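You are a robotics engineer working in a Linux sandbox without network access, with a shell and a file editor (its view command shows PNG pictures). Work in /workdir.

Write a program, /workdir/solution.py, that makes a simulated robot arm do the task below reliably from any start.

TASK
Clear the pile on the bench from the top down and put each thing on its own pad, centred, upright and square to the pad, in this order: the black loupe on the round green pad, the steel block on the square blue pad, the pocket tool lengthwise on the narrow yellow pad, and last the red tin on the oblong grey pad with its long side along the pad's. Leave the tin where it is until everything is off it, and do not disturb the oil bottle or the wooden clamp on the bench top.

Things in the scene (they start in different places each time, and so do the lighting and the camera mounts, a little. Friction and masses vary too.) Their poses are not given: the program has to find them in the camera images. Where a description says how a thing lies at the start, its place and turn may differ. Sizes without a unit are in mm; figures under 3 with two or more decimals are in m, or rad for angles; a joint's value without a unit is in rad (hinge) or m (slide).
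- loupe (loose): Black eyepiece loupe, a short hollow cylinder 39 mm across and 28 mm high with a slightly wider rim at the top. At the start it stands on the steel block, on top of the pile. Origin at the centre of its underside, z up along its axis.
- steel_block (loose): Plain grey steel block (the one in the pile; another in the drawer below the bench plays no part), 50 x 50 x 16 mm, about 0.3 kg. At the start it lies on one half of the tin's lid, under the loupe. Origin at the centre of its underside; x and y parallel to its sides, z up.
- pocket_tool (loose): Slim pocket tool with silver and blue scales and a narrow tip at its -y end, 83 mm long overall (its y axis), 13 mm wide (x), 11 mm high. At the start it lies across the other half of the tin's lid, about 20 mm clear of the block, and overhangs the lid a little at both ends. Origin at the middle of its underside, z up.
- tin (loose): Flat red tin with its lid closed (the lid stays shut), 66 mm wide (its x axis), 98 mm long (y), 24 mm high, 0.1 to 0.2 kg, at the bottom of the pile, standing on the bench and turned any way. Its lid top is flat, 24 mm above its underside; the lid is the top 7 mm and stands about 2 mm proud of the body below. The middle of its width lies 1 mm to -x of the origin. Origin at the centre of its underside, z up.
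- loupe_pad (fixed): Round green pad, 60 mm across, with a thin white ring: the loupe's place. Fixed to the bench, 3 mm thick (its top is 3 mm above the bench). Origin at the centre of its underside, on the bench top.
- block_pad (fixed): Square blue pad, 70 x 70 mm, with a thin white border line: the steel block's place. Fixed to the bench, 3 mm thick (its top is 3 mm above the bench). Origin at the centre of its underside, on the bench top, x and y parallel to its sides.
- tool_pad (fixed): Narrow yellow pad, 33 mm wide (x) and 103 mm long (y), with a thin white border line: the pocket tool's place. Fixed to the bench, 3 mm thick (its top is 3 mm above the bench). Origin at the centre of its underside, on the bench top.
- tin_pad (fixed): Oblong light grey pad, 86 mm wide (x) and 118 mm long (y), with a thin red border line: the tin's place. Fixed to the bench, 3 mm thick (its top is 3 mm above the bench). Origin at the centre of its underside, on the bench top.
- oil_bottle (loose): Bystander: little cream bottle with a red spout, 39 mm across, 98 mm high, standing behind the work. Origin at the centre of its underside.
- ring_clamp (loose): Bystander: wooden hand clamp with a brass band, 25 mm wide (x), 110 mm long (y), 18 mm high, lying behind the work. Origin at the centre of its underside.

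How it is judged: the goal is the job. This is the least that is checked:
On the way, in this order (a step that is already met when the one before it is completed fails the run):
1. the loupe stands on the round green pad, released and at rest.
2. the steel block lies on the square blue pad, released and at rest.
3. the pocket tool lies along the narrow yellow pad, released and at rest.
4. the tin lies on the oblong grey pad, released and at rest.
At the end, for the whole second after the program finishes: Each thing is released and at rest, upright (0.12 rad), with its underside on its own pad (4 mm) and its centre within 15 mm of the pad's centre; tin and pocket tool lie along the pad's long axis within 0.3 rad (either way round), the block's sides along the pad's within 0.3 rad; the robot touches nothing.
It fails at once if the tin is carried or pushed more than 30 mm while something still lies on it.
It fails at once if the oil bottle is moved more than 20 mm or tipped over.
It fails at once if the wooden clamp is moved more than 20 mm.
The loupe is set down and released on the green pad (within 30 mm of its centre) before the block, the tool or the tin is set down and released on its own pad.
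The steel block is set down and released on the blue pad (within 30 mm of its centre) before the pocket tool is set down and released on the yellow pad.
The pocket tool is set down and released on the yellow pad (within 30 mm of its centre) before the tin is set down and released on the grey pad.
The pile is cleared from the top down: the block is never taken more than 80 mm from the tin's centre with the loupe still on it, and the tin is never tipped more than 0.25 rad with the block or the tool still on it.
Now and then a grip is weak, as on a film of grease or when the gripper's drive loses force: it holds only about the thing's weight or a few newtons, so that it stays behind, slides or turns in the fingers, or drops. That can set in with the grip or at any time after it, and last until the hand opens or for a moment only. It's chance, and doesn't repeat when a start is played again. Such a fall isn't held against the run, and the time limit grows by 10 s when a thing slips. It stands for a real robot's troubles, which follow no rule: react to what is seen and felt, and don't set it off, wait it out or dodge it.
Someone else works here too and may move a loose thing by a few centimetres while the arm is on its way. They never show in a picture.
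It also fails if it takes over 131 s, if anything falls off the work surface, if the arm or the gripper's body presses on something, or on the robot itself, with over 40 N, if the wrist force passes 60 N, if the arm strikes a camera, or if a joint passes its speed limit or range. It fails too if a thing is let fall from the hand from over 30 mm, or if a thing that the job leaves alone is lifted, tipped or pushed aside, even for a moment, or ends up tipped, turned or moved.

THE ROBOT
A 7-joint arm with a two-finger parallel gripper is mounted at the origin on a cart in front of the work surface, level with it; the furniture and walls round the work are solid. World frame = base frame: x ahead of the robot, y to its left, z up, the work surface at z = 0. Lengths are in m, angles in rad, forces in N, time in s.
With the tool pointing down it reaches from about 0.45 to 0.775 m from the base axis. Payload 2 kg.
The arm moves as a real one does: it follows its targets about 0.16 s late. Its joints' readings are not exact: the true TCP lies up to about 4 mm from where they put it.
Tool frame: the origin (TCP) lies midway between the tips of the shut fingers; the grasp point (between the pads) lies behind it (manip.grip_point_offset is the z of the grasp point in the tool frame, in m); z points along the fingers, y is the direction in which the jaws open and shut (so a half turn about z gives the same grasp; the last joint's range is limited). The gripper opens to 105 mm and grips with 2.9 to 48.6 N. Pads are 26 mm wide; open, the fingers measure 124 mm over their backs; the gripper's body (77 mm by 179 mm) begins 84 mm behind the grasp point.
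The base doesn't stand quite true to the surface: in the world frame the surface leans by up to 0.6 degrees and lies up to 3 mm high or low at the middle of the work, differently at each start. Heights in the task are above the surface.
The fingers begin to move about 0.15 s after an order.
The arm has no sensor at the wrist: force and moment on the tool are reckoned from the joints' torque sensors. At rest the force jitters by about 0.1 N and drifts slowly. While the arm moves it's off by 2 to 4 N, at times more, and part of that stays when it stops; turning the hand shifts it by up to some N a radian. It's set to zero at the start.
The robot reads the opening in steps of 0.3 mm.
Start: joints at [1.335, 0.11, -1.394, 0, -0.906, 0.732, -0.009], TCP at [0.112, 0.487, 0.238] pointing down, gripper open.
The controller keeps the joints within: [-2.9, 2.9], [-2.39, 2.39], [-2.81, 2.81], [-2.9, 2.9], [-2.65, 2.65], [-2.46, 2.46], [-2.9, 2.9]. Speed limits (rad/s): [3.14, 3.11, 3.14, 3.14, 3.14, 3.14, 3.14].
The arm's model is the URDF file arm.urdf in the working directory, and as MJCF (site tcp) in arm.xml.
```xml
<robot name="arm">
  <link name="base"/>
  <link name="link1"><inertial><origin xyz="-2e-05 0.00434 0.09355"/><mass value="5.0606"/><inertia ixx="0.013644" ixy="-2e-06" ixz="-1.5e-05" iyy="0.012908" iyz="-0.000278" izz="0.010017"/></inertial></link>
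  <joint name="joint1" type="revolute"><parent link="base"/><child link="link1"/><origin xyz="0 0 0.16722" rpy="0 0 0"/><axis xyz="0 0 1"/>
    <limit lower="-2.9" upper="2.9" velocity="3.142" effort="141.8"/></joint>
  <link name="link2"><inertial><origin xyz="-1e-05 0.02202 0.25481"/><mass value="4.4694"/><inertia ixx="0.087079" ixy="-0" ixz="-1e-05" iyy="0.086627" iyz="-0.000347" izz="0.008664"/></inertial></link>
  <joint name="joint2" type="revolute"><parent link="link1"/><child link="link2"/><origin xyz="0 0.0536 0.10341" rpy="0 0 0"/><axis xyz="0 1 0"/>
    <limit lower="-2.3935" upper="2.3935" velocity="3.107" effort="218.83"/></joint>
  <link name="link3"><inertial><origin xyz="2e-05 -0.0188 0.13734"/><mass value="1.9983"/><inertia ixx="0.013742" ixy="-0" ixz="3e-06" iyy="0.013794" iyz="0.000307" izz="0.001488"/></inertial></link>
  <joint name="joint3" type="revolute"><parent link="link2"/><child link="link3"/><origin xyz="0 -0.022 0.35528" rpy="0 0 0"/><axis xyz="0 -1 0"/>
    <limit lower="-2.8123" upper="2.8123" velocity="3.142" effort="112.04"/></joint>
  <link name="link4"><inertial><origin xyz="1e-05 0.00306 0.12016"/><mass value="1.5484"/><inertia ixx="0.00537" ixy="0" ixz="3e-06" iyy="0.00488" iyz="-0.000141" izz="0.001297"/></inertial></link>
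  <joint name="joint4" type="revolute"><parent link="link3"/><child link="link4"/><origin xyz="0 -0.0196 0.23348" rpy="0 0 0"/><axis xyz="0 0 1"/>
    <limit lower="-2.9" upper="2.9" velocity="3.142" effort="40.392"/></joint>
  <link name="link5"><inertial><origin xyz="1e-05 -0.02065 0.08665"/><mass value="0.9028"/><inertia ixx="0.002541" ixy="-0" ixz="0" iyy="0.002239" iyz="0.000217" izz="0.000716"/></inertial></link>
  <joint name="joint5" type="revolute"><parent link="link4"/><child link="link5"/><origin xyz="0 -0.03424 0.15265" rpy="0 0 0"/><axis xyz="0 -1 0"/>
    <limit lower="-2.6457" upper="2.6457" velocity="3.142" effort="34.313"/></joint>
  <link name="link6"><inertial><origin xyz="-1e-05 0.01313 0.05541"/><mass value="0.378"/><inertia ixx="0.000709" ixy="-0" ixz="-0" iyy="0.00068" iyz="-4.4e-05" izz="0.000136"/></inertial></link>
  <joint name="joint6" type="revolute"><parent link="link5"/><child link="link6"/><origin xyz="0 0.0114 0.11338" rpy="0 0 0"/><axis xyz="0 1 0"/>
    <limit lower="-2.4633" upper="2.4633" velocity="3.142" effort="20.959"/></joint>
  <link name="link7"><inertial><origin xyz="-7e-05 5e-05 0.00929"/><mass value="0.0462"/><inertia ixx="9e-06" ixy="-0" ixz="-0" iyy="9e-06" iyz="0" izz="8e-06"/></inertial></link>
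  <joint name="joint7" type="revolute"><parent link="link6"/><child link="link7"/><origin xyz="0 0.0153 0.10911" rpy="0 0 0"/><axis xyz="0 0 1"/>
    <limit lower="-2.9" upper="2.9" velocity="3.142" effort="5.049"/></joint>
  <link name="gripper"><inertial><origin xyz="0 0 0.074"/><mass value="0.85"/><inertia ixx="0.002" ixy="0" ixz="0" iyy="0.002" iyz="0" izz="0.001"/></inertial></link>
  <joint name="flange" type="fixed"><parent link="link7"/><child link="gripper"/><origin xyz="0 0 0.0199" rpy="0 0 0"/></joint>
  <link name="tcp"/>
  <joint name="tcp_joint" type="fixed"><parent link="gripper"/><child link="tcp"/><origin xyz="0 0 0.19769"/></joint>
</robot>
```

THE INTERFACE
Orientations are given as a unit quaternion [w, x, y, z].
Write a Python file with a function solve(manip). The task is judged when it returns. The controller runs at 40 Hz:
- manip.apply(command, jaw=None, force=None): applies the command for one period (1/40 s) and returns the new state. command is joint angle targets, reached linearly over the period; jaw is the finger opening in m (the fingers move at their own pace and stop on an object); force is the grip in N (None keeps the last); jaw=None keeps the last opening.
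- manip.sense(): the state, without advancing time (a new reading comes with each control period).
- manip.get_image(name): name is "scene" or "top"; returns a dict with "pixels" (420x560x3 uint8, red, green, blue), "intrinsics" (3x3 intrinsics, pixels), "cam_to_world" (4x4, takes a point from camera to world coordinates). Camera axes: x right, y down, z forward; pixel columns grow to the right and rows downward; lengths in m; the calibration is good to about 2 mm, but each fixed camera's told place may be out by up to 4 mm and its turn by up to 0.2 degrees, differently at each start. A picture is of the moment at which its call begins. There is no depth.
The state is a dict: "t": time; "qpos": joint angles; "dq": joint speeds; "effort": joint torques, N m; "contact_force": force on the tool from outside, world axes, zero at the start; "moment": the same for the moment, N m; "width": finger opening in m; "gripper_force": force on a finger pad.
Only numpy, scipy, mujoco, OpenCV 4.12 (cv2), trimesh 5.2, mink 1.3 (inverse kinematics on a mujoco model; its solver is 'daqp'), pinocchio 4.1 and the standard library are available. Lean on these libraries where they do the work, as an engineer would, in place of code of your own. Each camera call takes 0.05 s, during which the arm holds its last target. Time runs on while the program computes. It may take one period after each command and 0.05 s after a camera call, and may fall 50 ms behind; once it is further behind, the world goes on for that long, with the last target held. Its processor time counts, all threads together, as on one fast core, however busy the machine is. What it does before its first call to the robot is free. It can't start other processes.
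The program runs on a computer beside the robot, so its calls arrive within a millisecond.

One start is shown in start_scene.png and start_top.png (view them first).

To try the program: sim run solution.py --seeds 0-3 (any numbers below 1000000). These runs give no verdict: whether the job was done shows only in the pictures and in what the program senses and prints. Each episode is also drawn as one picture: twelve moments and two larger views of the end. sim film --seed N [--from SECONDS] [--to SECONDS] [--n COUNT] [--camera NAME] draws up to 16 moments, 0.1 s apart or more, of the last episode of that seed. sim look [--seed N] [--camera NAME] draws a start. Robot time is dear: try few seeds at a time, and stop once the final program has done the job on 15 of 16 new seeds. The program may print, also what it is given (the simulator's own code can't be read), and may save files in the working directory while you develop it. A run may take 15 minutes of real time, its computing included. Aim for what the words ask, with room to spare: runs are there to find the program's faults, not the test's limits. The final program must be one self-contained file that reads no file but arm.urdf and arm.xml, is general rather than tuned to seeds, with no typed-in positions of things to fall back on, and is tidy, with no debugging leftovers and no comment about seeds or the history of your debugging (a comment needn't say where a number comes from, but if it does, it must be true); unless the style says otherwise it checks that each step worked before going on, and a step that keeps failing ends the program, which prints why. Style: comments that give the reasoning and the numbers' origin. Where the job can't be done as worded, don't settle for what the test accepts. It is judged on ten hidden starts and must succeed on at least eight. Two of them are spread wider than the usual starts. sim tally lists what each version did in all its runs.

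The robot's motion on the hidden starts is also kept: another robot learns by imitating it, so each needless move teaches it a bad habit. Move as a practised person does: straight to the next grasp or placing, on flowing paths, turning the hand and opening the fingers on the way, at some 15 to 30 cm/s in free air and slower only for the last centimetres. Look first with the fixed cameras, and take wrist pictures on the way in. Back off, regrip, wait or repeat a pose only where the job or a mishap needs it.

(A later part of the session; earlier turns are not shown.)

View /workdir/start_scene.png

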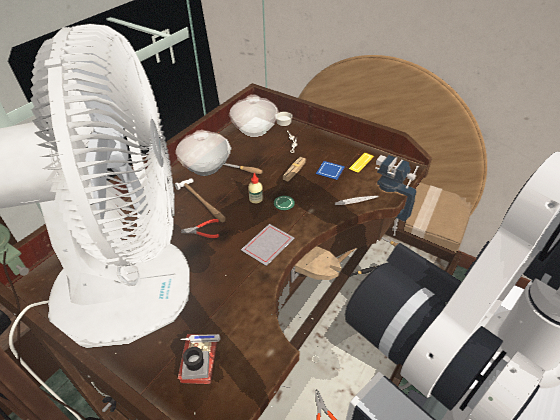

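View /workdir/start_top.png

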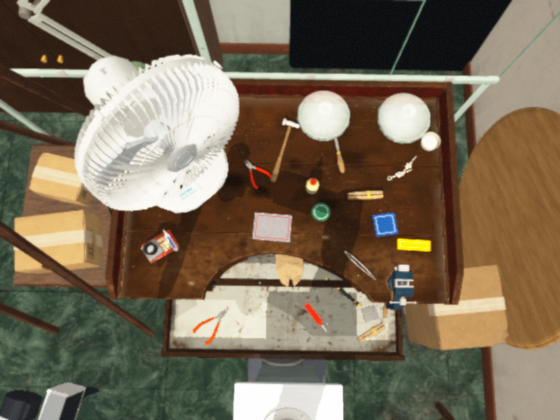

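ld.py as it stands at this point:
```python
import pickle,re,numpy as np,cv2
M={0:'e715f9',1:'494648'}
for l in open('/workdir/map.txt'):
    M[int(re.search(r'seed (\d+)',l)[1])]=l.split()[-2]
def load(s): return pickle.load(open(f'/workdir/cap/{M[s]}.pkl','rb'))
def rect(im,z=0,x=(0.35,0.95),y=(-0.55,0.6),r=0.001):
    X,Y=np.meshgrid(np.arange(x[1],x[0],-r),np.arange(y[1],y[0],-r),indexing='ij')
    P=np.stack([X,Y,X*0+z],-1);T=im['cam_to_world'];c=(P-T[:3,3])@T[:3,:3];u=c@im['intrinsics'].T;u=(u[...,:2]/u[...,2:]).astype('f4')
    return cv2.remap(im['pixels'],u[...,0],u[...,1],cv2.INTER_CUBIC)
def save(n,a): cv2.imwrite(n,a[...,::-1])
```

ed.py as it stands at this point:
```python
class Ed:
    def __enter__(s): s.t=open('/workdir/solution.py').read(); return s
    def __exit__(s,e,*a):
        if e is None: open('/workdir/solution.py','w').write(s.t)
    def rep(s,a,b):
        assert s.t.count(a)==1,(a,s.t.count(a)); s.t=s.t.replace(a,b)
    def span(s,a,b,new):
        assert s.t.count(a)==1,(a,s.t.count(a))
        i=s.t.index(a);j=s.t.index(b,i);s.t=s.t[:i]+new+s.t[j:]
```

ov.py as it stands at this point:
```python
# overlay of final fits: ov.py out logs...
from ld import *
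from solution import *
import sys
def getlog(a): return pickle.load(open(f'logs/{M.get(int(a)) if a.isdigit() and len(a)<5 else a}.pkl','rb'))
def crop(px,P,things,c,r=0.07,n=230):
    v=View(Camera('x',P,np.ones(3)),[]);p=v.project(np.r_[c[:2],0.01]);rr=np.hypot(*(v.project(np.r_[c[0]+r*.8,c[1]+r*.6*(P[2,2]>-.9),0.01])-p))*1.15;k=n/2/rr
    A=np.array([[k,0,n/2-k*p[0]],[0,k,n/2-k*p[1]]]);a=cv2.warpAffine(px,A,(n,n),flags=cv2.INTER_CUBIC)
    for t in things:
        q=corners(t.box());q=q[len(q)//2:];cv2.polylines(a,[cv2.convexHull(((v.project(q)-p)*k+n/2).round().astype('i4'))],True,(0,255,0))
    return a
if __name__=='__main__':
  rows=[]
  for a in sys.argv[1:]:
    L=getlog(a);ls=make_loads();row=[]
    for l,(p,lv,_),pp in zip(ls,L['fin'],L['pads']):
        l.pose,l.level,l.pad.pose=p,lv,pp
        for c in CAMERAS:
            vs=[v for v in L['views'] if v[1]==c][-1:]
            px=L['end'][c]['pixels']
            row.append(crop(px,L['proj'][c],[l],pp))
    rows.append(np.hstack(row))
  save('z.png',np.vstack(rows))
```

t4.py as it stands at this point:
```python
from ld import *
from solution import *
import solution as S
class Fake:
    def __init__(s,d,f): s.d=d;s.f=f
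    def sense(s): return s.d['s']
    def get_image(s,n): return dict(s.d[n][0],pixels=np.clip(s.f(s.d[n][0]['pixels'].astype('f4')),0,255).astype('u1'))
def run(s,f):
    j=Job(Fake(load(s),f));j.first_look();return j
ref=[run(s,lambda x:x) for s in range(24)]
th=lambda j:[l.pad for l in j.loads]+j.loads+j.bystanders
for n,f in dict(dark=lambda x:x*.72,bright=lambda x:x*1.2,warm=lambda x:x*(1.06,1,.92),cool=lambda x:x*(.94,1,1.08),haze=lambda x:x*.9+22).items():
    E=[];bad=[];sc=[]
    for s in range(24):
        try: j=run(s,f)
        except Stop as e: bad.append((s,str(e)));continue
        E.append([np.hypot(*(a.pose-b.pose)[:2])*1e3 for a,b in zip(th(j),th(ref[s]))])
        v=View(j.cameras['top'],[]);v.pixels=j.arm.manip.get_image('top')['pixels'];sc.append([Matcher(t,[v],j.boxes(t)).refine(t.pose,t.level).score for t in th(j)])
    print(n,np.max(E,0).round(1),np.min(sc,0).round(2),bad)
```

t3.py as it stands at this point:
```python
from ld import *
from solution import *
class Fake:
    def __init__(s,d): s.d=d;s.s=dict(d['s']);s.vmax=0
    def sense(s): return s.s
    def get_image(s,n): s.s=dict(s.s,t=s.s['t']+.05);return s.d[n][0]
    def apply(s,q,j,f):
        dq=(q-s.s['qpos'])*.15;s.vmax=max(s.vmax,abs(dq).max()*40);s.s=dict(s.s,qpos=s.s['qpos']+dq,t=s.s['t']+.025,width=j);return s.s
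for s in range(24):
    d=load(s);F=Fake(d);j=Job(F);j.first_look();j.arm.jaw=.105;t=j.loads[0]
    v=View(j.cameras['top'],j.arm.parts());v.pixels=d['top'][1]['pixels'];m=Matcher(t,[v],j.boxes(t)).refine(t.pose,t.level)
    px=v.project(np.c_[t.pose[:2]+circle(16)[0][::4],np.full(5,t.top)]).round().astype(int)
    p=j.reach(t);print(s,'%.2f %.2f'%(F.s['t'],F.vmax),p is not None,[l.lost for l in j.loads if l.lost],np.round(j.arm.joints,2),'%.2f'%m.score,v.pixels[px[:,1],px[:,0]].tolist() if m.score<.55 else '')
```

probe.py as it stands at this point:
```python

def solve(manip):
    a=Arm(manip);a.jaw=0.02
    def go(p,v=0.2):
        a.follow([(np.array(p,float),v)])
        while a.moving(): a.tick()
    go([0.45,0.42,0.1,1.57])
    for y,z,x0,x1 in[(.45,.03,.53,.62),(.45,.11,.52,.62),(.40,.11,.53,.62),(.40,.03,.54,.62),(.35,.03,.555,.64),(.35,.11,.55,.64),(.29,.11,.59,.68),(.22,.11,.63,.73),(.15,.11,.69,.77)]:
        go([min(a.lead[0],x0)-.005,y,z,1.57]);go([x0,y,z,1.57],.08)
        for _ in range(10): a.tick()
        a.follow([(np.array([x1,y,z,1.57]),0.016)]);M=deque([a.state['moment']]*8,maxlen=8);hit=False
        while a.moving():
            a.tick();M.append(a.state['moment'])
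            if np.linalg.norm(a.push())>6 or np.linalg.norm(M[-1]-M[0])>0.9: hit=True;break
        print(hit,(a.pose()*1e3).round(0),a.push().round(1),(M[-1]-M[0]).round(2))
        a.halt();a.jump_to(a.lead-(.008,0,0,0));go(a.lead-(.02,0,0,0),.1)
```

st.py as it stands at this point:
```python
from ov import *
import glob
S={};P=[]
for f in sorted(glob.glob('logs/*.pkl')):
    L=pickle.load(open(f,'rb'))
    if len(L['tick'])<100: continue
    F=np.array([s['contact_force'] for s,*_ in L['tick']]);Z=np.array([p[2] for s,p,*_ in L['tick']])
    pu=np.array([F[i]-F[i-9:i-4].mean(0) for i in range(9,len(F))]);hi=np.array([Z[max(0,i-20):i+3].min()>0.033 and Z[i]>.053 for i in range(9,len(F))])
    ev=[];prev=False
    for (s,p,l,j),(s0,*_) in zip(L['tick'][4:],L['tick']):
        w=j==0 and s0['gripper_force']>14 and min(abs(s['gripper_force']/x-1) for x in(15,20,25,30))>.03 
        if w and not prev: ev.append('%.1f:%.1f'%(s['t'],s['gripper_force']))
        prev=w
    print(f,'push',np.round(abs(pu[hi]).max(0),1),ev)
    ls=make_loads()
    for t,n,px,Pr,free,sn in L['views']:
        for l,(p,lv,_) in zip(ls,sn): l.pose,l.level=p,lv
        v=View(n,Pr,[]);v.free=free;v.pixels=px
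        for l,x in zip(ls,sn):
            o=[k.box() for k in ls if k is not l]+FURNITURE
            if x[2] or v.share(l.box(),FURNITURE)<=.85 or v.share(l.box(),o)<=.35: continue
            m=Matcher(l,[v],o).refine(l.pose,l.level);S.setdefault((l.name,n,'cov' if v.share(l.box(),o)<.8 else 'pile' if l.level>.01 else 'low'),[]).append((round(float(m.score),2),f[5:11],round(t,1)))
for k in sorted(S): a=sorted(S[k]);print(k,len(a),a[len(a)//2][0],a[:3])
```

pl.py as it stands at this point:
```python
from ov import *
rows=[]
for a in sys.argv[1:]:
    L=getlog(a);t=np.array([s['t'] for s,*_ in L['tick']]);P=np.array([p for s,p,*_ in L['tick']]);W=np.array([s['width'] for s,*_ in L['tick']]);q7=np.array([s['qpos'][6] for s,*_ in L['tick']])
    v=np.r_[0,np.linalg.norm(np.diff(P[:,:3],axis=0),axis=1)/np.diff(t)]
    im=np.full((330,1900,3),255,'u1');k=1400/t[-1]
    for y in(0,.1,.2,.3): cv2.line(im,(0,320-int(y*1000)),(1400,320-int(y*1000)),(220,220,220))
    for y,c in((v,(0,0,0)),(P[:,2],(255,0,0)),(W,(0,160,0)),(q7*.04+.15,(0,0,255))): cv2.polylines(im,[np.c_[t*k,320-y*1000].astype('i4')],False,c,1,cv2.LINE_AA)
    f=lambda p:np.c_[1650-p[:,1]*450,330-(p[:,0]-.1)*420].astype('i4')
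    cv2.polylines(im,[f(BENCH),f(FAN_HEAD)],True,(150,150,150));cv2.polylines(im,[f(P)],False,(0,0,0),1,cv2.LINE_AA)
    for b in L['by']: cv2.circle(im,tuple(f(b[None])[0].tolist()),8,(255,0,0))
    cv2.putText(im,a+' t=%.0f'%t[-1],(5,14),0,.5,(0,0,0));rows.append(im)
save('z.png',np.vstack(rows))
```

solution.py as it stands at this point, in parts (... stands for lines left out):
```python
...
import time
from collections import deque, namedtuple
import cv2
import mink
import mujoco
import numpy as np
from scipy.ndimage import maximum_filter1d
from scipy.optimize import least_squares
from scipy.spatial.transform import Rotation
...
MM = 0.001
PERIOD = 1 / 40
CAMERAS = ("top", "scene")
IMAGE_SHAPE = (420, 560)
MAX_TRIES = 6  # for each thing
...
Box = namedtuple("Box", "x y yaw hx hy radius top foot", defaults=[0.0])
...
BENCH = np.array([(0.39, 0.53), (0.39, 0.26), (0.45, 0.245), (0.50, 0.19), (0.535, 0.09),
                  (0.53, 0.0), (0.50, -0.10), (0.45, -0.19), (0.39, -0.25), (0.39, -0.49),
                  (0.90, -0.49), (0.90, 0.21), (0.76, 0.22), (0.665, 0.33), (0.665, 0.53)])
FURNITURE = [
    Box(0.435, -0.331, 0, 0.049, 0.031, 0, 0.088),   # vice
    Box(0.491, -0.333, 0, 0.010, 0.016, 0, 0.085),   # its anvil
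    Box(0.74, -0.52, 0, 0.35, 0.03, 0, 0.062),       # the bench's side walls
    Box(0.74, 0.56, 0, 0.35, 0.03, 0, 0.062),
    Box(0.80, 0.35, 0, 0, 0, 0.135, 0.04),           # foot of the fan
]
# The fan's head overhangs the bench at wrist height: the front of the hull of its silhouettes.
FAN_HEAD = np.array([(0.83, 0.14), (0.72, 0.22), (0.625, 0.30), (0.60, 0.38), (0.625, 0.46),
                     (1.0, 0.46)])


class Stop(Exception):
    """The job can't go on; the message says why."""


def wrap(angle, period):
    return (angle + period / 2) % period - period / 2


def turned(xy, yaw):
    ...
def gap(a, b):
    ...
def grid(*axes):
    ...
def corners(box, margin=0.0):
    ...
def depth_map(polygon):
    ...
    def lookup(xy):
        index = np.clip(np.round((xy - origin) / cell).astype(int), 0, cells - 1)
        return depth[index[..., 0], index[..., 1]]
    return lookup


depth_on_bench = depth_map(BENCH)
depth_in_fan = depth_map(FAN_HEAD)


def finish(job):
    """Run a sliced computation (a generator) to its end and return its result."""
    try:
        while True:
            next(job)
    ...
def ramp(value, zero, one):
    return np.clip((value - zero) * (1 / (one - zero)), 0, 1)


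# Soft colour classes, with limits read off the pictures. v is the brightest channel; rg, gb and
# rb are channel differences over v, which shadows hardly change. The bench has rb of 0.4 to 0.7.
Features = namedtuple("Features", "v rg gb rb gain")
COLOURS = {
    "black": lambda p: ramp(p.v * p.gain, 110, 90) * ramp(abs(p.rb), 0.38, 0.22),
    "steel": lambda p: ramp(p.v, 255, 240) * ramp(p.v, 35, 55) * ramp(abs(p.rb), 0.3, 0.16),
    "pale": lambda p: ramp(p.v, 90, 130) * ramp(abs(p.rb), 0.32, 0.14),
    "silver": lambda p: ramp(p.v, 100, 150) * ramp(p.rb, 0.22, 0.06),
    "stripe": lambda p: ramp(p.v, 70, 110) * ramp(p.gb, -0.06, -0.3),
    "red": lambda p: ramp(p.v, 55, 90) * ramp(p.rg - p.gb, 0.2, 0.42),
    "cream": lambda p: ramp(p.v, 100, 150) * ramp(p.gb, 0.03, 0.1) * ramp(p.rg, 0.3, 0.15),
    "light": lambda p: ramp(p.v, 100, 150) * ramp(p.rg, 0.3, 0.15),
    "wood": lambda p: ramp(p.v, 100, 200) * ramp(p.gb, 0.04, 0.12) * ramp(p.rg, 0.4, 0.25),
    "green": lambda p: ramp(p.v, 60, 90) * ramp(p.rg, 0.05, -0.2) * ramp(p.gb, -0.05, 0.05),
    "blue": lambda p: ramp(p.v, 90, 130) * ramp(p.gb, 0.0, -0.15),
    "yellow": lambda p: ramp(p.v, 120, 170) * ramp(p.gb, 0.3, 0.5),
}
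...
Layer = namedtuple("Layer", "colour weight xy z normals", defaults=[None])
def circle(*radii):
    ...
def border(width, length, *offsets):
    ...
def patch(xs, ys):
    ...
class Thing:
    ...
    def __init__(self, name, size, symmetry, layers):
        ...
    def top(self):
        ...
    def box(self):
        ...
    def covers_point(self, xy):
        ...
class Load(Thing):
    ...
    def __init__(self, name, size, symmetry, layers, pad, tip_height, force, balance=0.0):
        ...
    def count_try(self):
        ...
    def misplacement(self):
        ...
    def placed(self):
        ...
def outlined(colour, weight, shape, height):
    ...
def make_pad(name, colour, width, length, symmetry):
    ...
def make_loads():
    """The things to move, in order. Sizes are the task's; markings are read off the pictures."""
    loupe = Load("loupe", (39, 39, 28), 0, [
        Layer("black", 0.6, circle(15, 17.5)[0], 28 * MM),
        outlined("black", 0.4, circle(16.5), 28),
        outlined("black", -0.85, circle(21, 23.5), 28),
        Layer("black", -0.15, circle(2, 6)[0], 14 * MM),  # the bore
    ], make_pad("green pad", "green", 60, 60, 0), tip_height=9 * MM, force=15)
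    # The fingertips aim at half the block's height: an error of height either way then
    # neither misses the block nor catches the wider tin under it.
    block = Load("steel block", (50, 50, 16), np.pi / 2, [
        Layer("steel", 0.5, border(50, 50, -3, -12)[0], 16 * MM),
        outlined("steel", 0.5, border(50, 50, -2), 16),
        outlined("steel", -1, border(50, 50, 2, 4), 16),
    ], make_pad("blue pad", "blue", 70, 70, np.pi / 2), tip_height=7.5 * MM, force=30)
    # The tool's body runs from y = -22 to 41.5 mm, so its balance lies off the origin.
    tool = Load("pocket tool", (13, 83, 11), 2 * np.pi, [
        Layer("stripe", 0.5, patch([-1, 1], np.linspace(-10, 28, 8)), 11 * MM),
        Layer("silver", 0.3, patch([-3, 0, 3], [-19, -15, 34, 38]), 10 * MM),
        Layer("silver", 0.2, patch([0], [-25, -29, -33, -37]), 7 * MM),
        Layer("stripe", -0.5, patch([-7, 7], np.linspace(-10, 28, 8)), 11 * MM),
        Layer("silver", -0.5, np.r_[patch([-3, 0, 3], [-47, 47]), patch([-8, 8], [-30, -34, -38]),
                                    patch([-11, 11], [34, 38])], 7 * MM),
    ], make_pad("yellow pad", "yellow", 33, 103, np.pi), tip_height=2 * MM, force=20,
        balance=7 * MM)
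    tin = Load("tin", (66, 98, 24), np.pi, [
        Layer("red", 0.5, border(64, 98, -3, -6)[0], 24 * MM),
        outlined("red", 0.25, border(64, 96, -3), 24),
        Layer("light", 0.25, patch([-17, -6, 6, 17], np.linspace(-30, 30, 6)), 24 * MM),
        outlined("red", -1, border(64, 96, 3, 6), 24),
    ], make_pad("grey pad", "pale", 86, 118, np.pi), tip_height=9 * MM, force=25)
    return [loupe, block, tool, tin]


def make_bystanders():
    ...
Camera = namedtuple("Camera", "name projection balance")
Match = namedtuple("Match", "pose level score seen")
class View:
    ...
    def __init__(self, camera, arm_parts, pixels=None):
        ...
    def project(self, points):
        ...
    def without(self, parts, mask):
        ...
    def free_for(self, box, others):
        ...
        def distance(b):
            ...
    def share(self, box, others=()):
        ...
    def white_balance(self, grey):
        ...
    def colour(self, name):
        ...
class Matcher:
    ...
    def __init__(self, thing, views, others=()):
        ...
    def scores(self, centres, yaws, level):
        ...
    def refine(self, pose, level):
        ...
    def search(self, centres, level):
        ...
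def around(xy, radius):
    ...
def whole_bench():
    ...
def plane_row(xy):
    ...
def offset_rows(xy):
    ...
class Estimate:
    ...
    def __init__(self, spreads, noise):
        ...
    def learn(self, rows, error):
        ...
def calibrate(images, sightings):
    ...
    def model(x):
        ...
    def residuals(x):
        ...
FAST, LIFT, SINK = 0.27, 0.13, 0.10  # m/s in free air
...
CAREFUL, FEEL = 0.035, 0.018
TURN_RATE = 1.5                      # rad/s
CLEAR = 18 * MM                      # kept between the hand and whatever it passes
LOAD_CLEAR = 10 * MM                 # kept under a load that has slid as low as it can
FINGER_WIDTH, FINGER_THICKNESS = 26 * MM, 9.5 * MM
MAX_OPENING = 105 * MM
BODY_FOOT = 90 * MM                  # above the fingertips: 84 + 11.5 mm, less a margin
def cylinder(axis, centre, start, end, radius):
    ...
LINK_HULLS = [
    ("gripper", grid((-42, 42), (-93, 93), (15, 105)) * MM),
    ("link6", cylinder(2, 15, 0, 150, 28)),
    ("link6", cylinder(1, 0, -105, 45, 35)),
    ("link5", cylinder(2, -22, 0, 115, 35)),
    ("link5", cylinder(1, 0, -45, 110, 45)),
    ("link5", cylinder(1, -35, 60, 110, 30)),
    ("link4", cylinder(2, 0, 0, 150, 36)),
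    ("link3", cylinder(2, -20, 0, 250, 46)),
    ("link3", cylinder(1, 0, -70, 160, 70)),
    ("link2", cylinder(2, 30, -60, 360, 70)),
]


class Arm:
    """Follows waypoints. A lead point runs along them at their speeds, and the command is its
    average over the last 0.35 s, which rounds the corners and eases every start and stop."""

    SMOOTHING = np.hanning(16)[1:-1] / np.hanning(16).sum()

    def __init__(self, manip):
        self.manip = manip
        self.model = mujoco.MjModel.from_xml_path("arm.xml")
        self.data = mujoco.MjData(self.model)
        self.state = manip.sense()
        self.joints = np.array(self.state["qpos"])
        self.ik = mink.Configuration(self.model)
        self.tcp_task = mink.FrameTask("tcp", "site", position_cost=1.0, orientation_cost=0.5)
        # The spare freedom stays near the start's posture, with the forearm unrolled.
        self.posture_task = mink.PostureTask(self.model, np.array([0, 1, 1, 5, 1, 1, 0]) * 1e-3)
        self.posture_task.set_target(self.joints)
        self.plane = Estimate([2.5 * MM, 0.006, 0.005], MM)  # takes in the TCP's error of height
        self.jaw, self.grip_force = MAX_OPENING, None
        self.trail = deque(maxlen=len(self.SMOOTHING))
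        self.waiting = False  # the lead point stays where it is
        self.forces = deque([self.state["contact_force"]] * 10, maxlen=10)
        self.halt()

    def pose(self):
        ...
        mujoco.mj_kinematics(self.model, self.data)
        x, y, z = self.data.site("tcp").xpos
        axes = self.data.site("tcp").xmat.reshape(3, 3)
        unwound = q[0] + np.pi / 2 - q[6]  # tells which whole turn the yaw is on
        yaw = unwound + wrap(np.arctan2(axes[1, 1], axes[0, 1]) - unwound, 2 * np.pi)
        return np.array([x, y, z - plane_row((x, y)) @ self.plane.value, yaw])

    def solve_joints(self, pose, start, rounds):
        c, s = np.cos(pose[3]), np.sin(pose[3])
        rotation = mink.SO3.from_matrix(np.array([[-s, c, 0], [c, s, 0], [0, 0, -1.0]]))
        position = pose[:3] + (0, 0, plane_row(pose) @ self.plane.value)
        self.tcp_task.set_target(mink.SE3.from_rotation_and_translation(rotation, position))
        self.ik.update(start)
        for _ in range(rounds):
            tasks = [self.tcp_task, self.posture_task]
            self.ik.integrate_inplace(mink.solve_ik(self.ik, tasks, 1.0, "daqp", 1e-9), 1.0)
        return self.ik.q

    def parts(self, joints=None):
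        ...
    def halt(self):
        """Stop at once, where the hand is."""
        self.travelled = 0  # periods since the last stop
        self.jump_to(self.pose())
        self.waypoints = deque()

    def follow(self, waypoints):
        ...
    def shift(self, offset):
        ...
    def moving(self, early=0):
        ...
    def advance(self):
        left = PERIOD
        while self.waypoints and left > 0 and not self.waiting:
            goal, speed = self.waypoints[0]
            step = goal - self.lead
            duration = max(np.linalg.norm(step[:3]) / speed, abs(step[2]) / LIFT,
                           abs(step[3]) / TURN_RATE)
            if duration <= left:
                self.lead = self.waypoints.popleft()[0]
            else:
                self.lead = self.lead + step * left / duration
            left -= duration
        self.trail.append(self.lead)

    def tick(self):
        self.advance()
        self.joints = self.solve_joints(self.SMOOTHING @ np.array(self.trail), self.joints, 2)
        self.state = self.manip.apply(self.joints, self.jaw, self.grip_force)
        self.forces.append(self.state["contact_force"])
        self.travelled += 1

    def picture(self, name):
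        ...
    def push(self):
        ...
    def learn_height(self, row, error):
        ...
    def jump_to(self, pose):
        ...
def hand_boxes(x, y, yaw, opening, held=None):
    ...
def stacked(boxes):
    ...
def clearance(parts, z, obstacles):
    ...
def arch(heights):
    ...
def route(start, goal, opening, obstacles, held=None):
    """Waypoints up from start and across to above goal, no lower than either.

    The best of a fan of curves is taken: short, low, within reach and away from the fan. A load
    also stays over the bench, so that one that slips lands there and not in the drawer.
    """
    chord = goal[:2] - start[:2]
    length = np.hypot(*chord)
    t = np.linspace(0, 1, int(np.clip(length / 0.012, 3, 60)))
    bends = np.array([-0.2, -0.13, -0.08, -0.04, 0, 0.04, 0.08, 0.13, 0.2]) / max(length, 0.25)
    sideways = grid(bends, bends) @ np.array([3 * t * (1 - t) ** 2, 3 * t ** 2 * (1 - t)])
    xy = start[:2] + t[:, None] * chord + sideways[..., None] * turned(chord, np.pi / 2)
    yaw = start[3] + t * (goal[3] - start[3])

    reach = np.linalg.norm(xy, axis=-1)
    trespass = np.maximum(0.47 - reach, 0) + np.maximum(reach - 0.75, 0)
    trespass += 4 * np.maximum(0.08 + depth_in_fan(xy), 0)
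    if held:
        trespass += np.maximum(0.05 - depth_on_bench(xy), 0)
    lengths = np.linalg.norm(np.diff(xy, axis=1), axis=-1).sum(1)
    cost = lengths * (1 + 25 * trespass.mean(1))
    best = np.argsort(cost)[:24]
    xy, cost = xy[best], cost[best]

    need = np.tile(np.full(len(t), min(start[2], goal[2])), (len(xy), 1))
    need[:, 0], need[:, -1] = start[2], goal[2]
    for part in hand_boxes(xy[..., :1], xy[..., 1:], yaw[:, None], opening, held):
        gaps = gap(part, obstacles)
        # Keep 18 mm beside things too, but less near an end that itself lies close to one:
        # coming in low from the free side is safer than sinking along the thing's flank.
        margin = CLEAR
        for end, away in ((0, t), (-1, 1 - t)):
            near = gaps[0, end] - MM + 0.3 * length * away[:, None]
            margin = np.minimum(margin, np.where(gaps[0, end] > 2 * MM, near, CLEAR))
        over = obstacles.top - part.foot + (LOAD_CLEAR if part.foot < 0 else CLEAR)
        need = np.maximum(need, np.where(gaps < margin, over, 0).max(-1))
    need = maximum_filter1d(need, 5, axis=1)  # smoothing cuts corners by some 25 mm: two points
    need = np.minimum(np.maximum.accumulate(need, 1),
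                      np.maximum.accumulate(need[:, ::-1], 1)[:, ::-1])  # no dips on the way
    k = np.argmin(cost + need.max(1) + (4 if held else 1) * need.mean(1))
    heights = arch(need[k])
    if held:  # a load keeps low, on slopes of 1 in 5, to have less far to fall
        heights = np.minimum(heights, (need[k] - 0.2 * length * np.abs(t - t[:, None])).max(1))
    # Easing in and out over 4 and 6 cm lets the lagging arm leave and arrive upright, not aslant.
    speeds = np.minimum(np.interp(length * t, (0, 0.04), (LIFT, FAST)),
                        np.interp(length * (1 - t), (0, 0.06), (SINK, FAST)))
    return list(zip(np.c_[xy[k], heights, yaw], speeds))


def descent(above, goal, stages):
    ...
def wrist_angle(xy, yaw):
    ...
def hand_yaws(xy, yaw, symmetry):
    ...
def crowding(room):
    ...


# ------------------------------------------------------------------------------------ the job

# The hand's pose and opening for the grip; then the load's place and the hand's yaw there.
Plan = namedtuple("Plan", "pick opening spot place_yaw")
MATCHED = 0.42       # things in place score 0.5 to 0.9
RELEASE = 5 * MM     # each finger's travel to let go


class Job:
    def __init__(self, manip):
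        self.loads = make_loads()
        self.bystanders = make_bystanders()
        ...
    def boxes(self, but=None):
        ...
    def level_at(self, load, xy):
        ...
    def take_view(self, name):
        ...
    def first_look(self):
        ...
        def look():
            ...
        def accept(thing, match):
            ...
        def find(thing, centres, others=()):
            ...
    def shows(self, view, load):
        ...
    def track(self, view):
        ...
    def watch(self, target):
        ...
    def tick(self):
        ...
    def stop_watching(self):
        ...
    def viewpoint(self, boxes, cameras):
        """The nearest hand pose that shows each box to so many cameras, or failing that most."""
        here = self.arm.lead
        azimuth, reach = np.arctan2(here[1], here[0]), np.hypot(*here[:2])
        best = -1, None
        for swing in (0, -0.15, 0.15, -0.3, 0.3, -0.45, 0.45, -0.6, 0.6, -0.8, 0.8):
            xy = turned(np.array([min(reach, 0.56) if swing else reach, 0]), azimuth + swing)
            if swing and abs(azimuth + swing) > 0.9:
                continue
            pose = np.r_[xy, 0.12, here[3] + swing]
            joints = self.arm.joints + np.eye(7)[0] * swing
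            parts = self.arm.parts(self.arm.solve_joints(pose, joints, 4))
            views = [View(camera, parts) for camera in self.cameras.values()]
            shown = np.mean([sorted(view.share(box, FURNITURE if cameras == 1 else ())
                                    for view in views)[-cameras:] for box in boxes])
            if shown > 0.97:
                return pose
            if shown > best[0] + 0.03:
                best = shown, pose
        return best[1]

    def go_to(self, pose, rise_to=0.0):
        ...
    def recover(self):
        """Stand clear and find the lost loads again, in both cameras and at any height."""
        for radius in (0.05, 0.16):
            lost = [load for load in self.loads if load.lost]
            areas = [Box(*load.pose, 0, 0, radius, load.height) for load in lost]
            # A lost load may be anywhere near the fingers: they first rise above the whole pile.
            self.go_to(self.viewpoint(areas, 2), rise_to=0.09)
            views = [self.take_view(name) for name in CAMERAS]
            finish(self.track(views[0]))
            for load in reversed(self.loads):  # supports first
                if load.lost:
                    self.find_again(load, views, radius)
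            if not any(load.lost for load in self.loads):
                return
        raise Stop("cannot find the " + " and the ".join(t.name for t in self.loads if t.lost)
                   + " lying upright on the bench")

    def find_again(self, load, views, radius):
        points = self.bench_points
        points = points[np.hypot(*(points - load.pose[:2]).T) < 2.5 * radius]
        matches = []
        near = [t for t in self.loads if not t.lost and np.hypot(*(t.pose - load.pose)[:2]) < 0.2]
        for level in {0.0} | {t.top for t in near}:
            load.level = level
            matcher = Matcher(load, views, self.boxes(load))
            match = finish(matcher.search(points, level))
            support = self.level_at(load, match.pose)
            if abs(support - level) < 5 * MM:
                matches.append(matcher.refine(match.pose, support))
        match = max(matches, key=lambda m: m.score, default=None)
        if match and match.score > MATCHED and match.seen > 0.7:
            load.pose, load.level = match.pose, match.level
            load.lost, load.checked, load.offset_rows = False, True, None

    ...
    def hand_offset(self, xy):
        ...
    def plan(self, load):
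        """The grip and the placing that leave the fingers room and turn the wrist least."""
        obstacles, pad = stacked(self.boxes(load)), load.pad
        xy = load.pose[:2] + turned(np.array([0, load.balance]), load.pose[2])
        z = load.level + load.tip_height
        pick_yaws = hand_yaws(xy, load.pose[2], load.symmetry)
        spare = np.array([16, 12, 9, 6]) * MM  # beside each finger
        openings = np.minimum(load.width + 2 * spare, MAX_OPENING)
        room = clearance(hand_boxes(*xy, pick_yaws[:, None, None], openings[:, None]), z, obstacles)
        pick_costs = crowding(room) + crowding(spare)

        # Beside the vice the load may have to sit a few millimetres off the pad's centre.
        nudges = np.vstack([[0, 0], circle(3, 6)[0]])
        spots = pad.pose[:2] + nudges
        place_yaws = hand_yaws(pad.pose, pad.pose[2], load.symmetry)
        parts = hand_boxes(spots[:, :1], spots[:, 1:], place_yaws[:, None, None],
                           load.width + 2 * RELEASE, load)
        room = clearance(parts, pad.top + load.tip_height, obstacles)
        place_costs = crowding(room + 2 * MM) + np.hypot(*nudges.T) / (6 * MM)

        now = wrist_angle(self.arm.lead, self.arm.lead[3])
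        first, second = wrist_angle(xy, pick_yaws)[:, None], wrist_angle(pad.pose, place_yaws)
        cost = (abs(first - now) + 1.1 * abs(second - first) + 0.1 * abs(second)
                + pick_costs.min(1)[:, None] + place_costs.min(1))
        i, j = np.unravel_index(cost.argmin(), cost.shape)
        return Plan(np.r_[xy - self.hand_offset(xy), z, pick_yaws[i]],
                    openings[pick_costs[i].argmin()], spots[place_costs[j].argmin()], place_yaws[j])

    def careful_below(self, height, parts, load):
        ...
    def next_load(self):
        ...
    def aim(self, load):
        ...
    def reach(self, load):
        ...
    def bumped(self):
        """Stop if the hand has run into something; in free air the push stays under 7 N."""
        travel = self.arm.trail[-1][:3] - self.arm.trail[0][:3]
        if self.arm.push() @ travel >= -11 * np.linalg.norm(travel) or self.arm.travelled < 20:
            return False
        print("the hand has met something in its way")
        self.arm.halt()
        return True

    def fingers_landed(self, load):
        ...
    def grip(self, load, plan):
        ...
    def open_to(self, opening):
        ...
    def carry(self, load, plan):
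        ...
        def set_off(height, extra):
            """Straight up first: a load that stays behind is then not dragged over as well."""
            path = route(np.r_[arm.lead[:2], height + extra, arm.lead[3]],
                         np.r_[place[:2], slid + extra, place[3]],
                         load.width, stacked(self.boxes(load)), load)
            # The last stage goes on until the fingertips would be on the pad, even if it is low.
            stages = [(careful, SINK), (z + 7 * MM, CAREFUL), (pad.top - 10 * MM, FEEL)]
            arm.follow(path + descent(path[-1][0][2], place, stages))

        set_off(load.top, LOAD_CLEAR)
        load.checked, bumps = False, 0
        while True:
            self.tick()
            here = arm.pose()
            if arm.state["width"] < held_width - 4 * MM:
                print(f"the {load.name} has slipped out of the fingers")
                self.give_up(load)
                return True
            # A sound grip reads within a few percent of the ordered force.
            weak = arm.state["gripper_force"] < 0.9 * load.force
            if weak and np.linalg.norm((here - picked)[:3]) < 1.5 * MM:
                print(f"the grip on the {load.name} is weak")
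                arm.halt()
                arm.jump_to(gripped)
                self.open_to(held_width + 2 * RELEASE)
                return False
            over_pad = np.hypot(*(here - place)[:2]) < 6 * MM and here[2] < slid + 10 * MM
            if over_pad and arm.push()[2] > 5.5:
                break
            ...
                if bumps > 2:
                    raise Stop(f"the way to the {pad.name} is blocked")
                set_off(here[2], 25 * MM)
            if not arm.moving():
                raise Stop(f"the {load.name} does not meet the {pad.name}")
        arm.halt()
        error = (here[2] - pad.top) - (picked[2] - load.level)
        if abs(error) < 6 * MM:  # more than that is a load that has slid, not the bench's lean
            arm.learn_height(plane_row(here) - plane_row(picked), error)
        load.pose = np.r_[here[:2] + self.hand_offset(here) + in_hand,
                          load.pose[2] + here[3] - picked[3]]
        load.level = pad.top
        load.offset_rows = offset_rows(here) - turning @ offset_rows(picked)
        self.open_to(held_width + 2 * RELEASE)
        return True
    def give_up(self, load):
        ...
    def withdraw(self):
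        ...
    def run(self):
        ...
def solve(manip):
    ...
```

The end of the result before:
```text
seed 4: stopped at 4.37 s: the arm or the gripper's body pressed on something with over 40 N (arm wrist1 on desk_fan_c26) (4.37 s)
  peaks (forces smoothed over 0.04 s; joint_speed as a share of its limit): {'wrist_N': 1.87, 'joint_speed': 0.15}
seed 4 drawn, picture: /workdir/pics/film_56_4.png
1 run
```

```bash
cd /workdir; python - <<'E'
s=open('probe.py').read()
import re
s=re.sub(r'in\[.*\]:',"in[(.45,.02,.49,.62),(.45,.11,.485,.62),(.40,.11,.505,.62),(.40,.02,.52,.62),(.35,.02,.555,.64),(.35,.11,.535,.64),(.29,.11,.575,.68),(.22,.11,.625,.73),(.15,.11,.69,.77)]:",s).replace('0.016','0.012')
open('probe.py','w').write(s)
E
sed '/^def solve(manip)/,$d' solution.py > pr.py; cat probe.py >> pr.py; sim run pr.py --seeds 4
```

```text
seed 4: stopped at 7.52 s: the arm or the gripper's body pressed on something with over 40 N (arm wrist1 on desk_fan_c26) (7.52 s)
  peaks (forces smoothed over 0.04 s; joint_speed as a share of its limit): {'wrist_N': 0.88, 'joint_speed': 0.15}
seed 4 drawn, picture: /workdir/pics/film_57_4.png
1 run
```

```bash
cd /workdir; python - <<'E'
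s=open('probe.py').read()
s=s.replace("'moment'","'effort'").replace("np.linalg.norm(M[-1]-M[0])>0.9","np.abs(M[-1]-M[0]).max()>2.5").replace("M.append(a.state['effort'])","M.append(a.state['effort']);f.write(f\"{a.state['t']:.2f} {(a.pose()*1e3).round(1)} {a.state['effort'].round(1)}\\n\");f.flush()").replace("a.jaw=0.02","a.jaw=0.02;f=open('pr.txt','w')").replace("(.45,.02,.49","(.45,.02,.505").replace("0.012","0.008").replace("(.40,.02,.52","(.40,.02,.535").replace("(.40,.11,.505","(.40,.11,.515").replace("(.45,.11,.485","(.45,.11,.495").replace("(M[-1]-M[0]).round(2))","(M[-1]-M[0]).round(2),flush=True)").replace("        while a.moving():\n            a.tick();M","        for _ in range(24): a.tick();M.append(a.state['effort'])\n        while a.moving():\n            a.tick();M")
open('probe.py','w').write(s)
E
sed '/^def solve(manip)/,$d' solution.py > pr.py; cat probe.py >> pr.py; sim run pr.py --seeds 4; tail -5 pr.txt
```

```text
seed 4: ran (62.28 s)
  peaks (forces smoothed over 0.04 s; joint_speed as a share of its limit): {'wrist_N': 12.19, 'joint_speed': 0.15}
  printed:
    True [ 523.  450.   20. 1571.] [-0.1 -0.2  0.2] [-2.86  1.73  2.53  0.01  0.37  0.07  0.05]
    True [ 525.  450.  110. 1571.] [ 0.1  0.1 -0.1] [-2.8   2.62  1.72 -0.09  0.47 -0.01 -0.02]
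    True [ 559.  400.  110. 1570.] [ 0.1  0.2 -0.2] [-2.32  3.63  2.3  -0.46  0.39  0.02 -0.02]
    True [ 556.  400.   20. 1570.] [-0.5  0.3  0.1] [-2.01  2.7   2.44 -0.37  0.35  0.01 -0.05]
    True [ 593.  350.   20. 1570.] [ 0.3 -0.   0.1] [-1.51  2.69  2.11 -0.2   0.3   0.13 -0.  ]
    True [ 594.  350.  109. 1575.] [-3.4 -0.9 -1.8] [-2.03  3.54  2.65 -0.12  0.74 -0.44  0.18]
    True [ 603.  290.  110. 1573.] [-5.8 -1.5 -0. ] [-1.36  0.06  1.84 -0.16  0.82 -0.72  0.46]
    True [ 640.  219.  110. 1572.] [-5.4 -2.8  0.9] [ 0.19  0.79  1.12  0.05  0.69 -0.68  0.43]
    True [ 706.  150.  110. 1571.] [-5.2 -3.1  0.9] [ 1.05  0.78  1.03 -0.33  1.29 -0.67  0.34]
seed 4 drawn, picture: /workdir/pics/film_58_4.png
1 run
60.33 [ 706.3  150.   109.9 1570.8] [-10.6 -24.9  24.2  -1.8   3.1   1.4   0.1]
60.35 [ 706.3  149.9  109.8 1570.9] [-10.4 -24.9  24.3  -1.8   3.4   1.2   0.2]
60.38 [ 706.4  149.8  109.8 1571.1] [-10.2 -24.8  24.5  -1.8   3.6   1.2   0.2]
60.40 [ 706.4  149.7  109.7 1571.2] [-10.  -24.7  24.7  -1.8   3.9   1.    0.3]
60.42 [ 706.4  149.6  109.7 1571.3] [ -9.9 -24.6  24.7  -1.9   4.    1.    0.3]
```

```bash
cd /workdir; cat > f2.py <<'E'
from ld import *
from scipy.optimize import least_squares
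d=load(0)
sil={'top':[(182,400),(195,450),(230,495),(280,522),(330,527),(385,515),(565,362),(590,310),(601,260),(595,205)],
     'scene':[(230,48),(285,95),(330,180),(370,275),(395,360),(408,450),(408,540),(395,595),(360,635),(300,650)]}
def dist(p,x):
    c=x[:3];n=np.array([np.cos(x[3])*np.cos(x[4]),np.sin(x[3])*np.cos(x[4]),np.sin(x[4])]);v=p-c;a=v@n;r=np.sqrt(np.maximum((v*v).sum(-1)-a*a,0))
    k0=np.hypot(a/x[5],r/x[6]);k1=np.hypot(a/x[5]**2,r/x[6]**2);return k0*(k0-1)/k1
rays=[]
for c in sil:
    im=d[c][0];T=im['cam_to_world']
    for u in sil[c]:
        r=T[:3,:3]@np.linalg.solve(im['intrinsics'],[u[0]/2.5,u[1]/2.5,1]);rays.append(T[:3,3]+np.linspace(.4,1.4,500)[:,None]*r/np.linalg.norm(r))
def hand(x,y,z,yaw,end,rad,th):
    az=np.arctan2(y,x);e=np.array([np.cos(az),np.sin(az),0]);t=np.array([np.sin(az),-np.cos(az),0]);p=np.array([x,y,z])
    w=[p+(0,0,.327)+t*s+e*rad for s in np.linspace(-.03,end,6)]
    j=np.array([np.cos(yaw),np.sin(yaw),0]);k=np.array([-j[1],j[0],0])
    return np.array(w),np.array([p+(0,0,.178)+j*a+k*b for a in(-.09,0,.09) for b in(-th,th)])
C=[(.523,.45,.02,0),(.525,.45,.11,0),(.559,.4,.11,0),(.556,.4,.02,0),(.593,.35,.02,0),(.603,.29,.11,1),(.640,.219,.11,1),(.706,.15,.11,1)]
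def res(x):
    return np.r_[[dist(r,x).min() for r in rays],dist(np.array([.708,.251,.405]),x),[3*dist(hand(a,b,c,1.571,x[7],.03,.022)[k],x).min() for a,b,c,k in C],(x[7]-.11)*.3]*1e3
s=least_squares(res,[.77,.31,.39,.61,0,.09,.2,.11]);np.set_printoptions(precision=3,suppress=True,linewidth=150);print(s.x,s.fun.round(0))
for p in[(.551,.398,.04,.194),(.556,.396,.04,3.443),(.556,.396,.12,3.443),(.689,.168,.05,1.246),(.689,.168,.05,0),(.609,.219,.086,.6),(.62,.25,.058,.6),(.592,.267,.05,2.09)]: print(p,[round(dist(h,s.x).min()*1e3) for h in hand(*p,s.x[7],.03,.022)])
E
python f2.py
```

```text
[ 0.751  0.293  0.4    0.746 -0.068  0.06   0.215  0.095] [  9.   0.  -6.   0.   7.  10.   5.   2.  -1.  -3.  -5.   2.   0.   4.   8.  10.  12.  12.   4.  -3.  -0.  -4.   2.   6.  -1.   5. -10.  -0. -16.
  -5.]
(0.551, 0.398, 0.04, 0.194) [5, 19]
(0.556, 0.396, 0.04, 3.443) [2, 21]
(0.556, 0.396, 0.12, 3.443) [8, -31]
(0.689, 0.168, 0.05, 1.246) [29, -5]
(0.689, 0.168, 0.05, 0) [29, 12]
(0.609, 0.219, 0.086, 0.6) [57, 9]
(0.62, 0.25, 0.058, 0.6) [29, -12]
(0.592, 0.267, 0.05, 2.09) [41, 59]
```

```bash
cd /workdir; python - <<'E'
from ed import Ed
with Ed() as e:
    e.span("# The fan's head overhangs","\n\nclass Stop",'''# The fan's head overhangs the bench at the height of the wrist. It is modelled as a flat
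# spheroid, fitted to its silhouettes and to slow touches with the arm; good to some 10 mm.
FAN_CENTRE = np.array([0.751, 0.293, 0.40])
FAN_AXIS = np.array([0.733, 0.677, -0.068])  # pointing away from the robot
FAN_DEPTH, FAN_RADIUS = 0.06, 0.215
''')
    e.rep("depth_in_fan = depth_map(FAN_HEAD)\n","")
    e.rep('''class Arm:''','''# The points that come nearest the fan, as (x, y, height above the fingertips): on the gripper's
# body, with x along the jaws, and on the wrist's housing, with x pointing away from the base.
BODY_POINTS = np.r_[grid((-90, 0, 90), (-22, 22), 178), grid(0, (-57, 57), 150)] * MM
WRIST_POINTS = grid(30, (-95, -35, 30), 327) * MM
FAN_CLEAR = 18 * MM


def fan_gaps(xy, z, yaw):
    """How far each of those points (last axis) is from the fan, with the hand upright."""
    xy, z, yaw = xy[..., None, :], np.asarray(z)[..., None], np.asarray(yaw)[..., None]
    gaps = []
    for points, turn in ((BODY_POINTS, yaw), (WRIST_POINTS, np.arctan2(xy[..., 1], xy[..., 0]))):
        flat = xy + turned(points[:, :2], turn) - FAN_CENTRE[:2]
        up = z + points[:, 2] - FAN_CENTRE[2]
        axial = flat @ FAN_AXIS[:2] + up * FAN_AXIS[2]
        radial = np.sqrt(np.maximum((flat ** 2).sum(-1) + up ** 2 - axial ** 2, 0))
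        size = np.hypot(axial / FAN_DEPTH, radial / FAN_RADIUS)
        gaps.append(size * (size - 1) / np.hypot(axial / FAN_DEPTH ** 2, radial / FAN_RADIUS ** 2))
    shape = np.broadcast_shapes(*(g.shape[:-1] for g in gaps))
    return np.concatenate([np.broadcast_to(g, shape + g.shape[-1:]) for g in gaps], -1)


def lean_for(pose):
    """How far the hand must lean back from the fan, about its fingertips.

    Some pads lie so near the fan that an upright wrist would strike it, and the force reading
    does not show such a touch. A load set down 0.09 rad askew still settles flat.
    """
    levers = np.r_[BODY_POINTS[:, 2], WRIST_POINTS[:, 2]]
    return np.clip(((FAN_CLEAR - fan_gaps(pose[:2], pose[2], pose[3])) / levers).max(), 0, 0.09)


class Arm:''')
    e.rep('''        self.waiting = False  # the''','''        self.leans = deque([0.0] * len(self.SMOOTHING), maxlen=len(self.SMOOTHING))
        self.waiting = False  # the''')
    e.rep('def solve_joints(self, pose, start, rounds):','def solve_joints(self, pose, lean, start, rounds):')
    e.rep('''        position = pose[:3]''','''        rotation = mink.SO3.exp(lean * np.cross(FAN_AXIS, (0, 0, 1))) @ rotation
        position = pose[:3]''')
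    e.rep('''        self.trail.append(self.lead)
''','''        self.trail.append(self.lead)
        self.leans.append(lean_for(self.lead))
''')
    e.rep('''        self.joints = self.solve_joints(self.SMOOTHING @ np.array(self.trail), self.joints, 2)
''','''        pose, lean = self.SMOOTHING @ np.array(self.trail), self.SMOOTHING @ np.array(self.leans)
        self.joints = self.solve_joints(pose, lean, self.joints, 2)
''')
    e.rep('''        self.travelled = 0  # periods since the last stop
''','')
    e.rep('''        self.travelled += 1
''','')
    e.span('''        """Stop if the hand has run''','''        print("the hand has met''','''        """Stop if the hand has run into something; in free air the push stays under 5 N."""
        force, push = self.arm.state["contact_force"], self.arm.push()
        easing = np.linalg.norm(force) < np.linalg.norm(force - push)  # leaving a touch
        if np.linalg.norm(push) < 10 or easing:
            return False
''')
    e.rep('''    trespass += 4 * np.maximum(0.08 + depth_in_fan(xy), 0)
''','''    rough_z = np.maximum(start[2] + t * (goal[2] - start[2]), 0.06)
    trespass += 4 * np.maximum(1.5 * FAN_CLEAR - fan_gaps(xy, rough_z, yaw).min(-1), 0)
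''')
    e.rep('''        pick_costs = crowding(room) + crowding(spare)
''','''        room_by_fan = fan_gaps(xy, load.top + CLEAR, pick_yaws)[:, :len(BODY_POINTS)].min(1)
        pick_costs = crowding(room) + crowding(spare) + crowding(room_by_fan / 2)[:, None]
''')
    e.rep('''        place_costs = crowding(room + 2 * MM) + np.hypot(*nudges.T) / (6 * MM)
''','''        room_by_fan = fan_gaps(pad.pose[:2], 0.05, place_yaws)[:, :len(BODY_POINTS)].min(1)
        place_costs = (crowding(room + 2 * MM) + crowding(room_by_fan / 2)[:, None]
                       + np.hypot(*nudges.T) / (6 * MM))
''')
    e.span('        for swing in (0, -0.15','            views = [View(camera','''        drawn_in = min(reach - 0.05, 0.54) if reach > 0.52 else reach
        swings = (0, -0.15, 0.15, -0.3, 0.3, -0.45, 0.45, -0.6, 0.6, -0.8, 0.8)
        for radius, swing in [(reach, 0)] + [(drawn_in, swing) for swing in swings]:
            pose = np.r_[turned(np.array([radius, 0]), azimuth + swing), 0.12, here[3] + swing]
            if abs(azimuth + swing) > 0.9 or fan_gaps(pose[:2], *pose[2:]).min() < FAN_CLEAR:
                continue
            joints = self.arm.joints + np.eye(7)[0] * swing
            parts = self.arm.parts(self.arm.solve_joints(pose, 0, joints, 4))
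''')
    e.rep('''            # A lost load may be anywhere near the fingers: they first rise above the whole pile.
            self.go_to(self.viewpoint(areas, 2), rise_to=0.09)
''','''            # A lost load may be anywhere near the fingers, so they first rise clear of it.
            rise_to = max([load.top for load in lost] + [0.04]) + CLEAR
            self.go_to(self.viewpoint(areas, 2), rise_to)
''')
    e.rep('''            if over_pad and arm.push()[2] > 5.5:
''','''            # A weak grip lets the load slide up at the touch, unfelt: then the height must do.
            if over_pad and (arm.push()[2] > 5.5 or weak and here[2] < z - MM):
''')
    e.rep('''        if abs(error) < 6 * MM:  # more than that is a load that has slid, not the bench's lean
''','''        # More than 6 mm is a load that has slid, not the bench's slope.
        if abs(error) < 6 * MM and not weak and lean_for(picked) + lean_for(here) < 0.02:
''')
    e.span('''        Layer("red", 0.5, border(64, 98''','''    ], make_pad("grey''','''        Layer("red", 0.55, border(64, 98, -3, -6)[0], 24 * MM),
        Layer("light", 0.45, border(46, 78, -2)[0], 24 * MM),  # the label
        Layer("light", -0.4, border(46, 78, 2)[0], 24 * MM),
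        outlined("red", -0.6, border(64, 98, 3, 6), 24),
''')
    e.rep('ramp(p.gb, 0.04, 0.12) * ramp(p.rg, 0.4, 0.25)','''ramp(p.rg, 0.4, 0.25)
    * ramp(p.gb, 0.04, 0.12) * ramp(p.gb, 0.55, 0.42)''')
    e.rep('''            if abs(support - level) < 5 * MM:
''','''            box = load.box()._replace(x=match.pose[0], y=match.pose[1], yaw=match.pose[2])
            beside = [t.box() for t in near if t.top > level + 5 * MM and t.level < load.top - 5 * MM]
            if abs(support - level) < 5 * MM and all(gap(box, b) > -4 * MM for b in beside):
''')
    e.rep('match.score > MATCHED and match.seen > 0.7','match.score > FOUND and match.seen > 0.7')
    e.rep('''RELEASE = 5''','''FOUND = 0.5          # a search of a wide area meets more look-alikes
RELEASE = 5''')
E
sed -i 's/,f(FAN_HEAD)//' pl.py
cat > t5.py <<'E'
from ov import *
import glob
class Fake:
    def __init__(s,d): s.d=d
    def sense(s): return s.d['s']
    def get_image(s,n): return s.d[n][0]
FP={};TP={};D=[]
def test(ls,V,tag,WB):
    for l in ls:
        o=[k.box() for k in ls if k is not l]+FURNITURE
        m=Matcher(l,V,o).refine(l.pose,l.level)
        if m.seen>.7: TP.setdefault(l.name,[]).append((round(float(m.score),2),tag))
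        lv=l.level;p=l.pose;l.level=0;m=finish(Matcher(l,V,o).search(WB[np.hypot(*(WB-p[:2]).T)>.07],0));l.level=lv
        FP.setdefault(l.name,[]).append((round(float(m.score),2),round(float(m.seen),1),tag,(m.pose[:2]*1e3).round().tolist()))
for s in range(24):
    d=load(s);j=Job(Fake(d));j.first_look();V=[View(j.cameras[c],j.arm.parts(),d[c][1]['pixels']) for c in CAMERAS]
    t=j.loads[3];a,b=[Matcher(t,[v],j.boxes(t)).refine(t.pose,0) for v in V];D.append([*abs(a.pose-b.pose)*1e3,a.score,b.score])
    if not .70<j.bystanders[1].pose[0]<.83: print('clamp?',s,j.bystanders[1].pose)
    if s%2: test(j.loads,V,s,j.bench_points)
print('tin',np.mean(D,0).round(2),np.max(D,0).round(2),np.min(D,0).round(2))
for f in glob.glob('logs/*.pkl'):
    L=pickle.load(open(f,'rb'));ls=make_loads()
    if L['fin'][3][1]<.001 or any(x[2] for x in L['fin']): continue
    for l,(p,lv,_) in zip(ls,L['fin']): l.pose,l.level=p,lv
    j.arm.state=L['tick'][-1][0];test(ls,[View(Camera(c,L['proj'][c],np.ones(3)),j.arm.parts(),L['end'][c]['pixels']) for c in CAMERAS],f[5:11],j.bench_points)
for k in FP: print(k,'true',sorted(TP[k],key=lambda x:x[0])[:3],'\n   false',sorted(FP[k],key=lambda x:-x[0])[:5])
E
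python t4.py; python t5.py; python t3.py > o.txt; grep -c True o.txt
```

```text
10
Traceback (most recent call last):
  File "/workdir/t4.py", line 10, in <module>
    ref=[run(s,lambda x:x) for s in range(24)]
         ~~~^^^^^^^^^^^^^^
  File "/workdir/t4.py", line 9, in run
    j=Job(Fake(load(s),f));j.first_look();return j
                           ~~~~~~~~~~~~^^
  File "/workdir/solution.py", line 884, in first_look
    accept(thing, Matcher(thing, views, self.boxes(thing)).refine(thing.pose, thing.level))
    ~~~~~~^^^^^^^^^^^^^^^^^^^^^^^^^^^^^^^^^^^^^^^^^^^^^^^^^^^^^^^^^^^^^^^^^^^^^^^^^^^^^^^^^
  File "/workdir/solution.py", line 849, in accept
    raise Stop(f"the {thing.name} is not to be seen")
solution.Stop: the wooden clamp is not to be seen
Traceback (most recent call last):
  File "/workdir/t5.py", line 16, in <module>
    d=load(s);j=Job(Fake(d));j.first_look();V=[View(j.cameras[c],j.arm.parts(),d[c][1]['pixels']) for c in CAMERAS]
                             ~~~~~~~~~~~~^^
  File "/workdir/solution.py", line 884, in first_look
    accept(thing, Matcher(thing, views, self.boxes(thing)).refine(thing.pose, thing.level))
    ~~~~~~^^^^^^^^^^^^^^^^^^^^^^^^^^^^^^^^^^^^^^^^^^^^^^^^^^^^^^^^^^^^^^^^^^^^^^^^^^^^^^^^^
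  File "/workdir/solution.py", line 849, in accept
    raise Stop(f"the {thing.name} is not to be seen")
solution.Stop: the wooden clamp is not to be seen
Traceback (most recent call last):
  File "/workdir/t3.py", line 10, in <module>
    d=load(s);F=Fake(d);j=Job(F);j.first_look();j.arm.jaw=.105;t=j.loads[0]
                                 ~~~~~~~~~~~~^^
  File "/workdir/solution.py", line 884, in first_look
    accept(thing, Matcher(thing, views, self.boxes(thing)).refine(thing.pose, thing.level))
    ~~~~~~^^^^^^^^^^^^^^^^^^^^^^^^^^^^^^^^^^^^^^^^^^^^^^^^^^^^^^^^^^^^^^^^^^^^^^^^^^^^^^^^^
  File "/workdir/solution.py", line 849, in accept
    raise Stop(f"the {thing.name} is not to be seen")
solution.Stop: the wooden clamp is not to be seen
```

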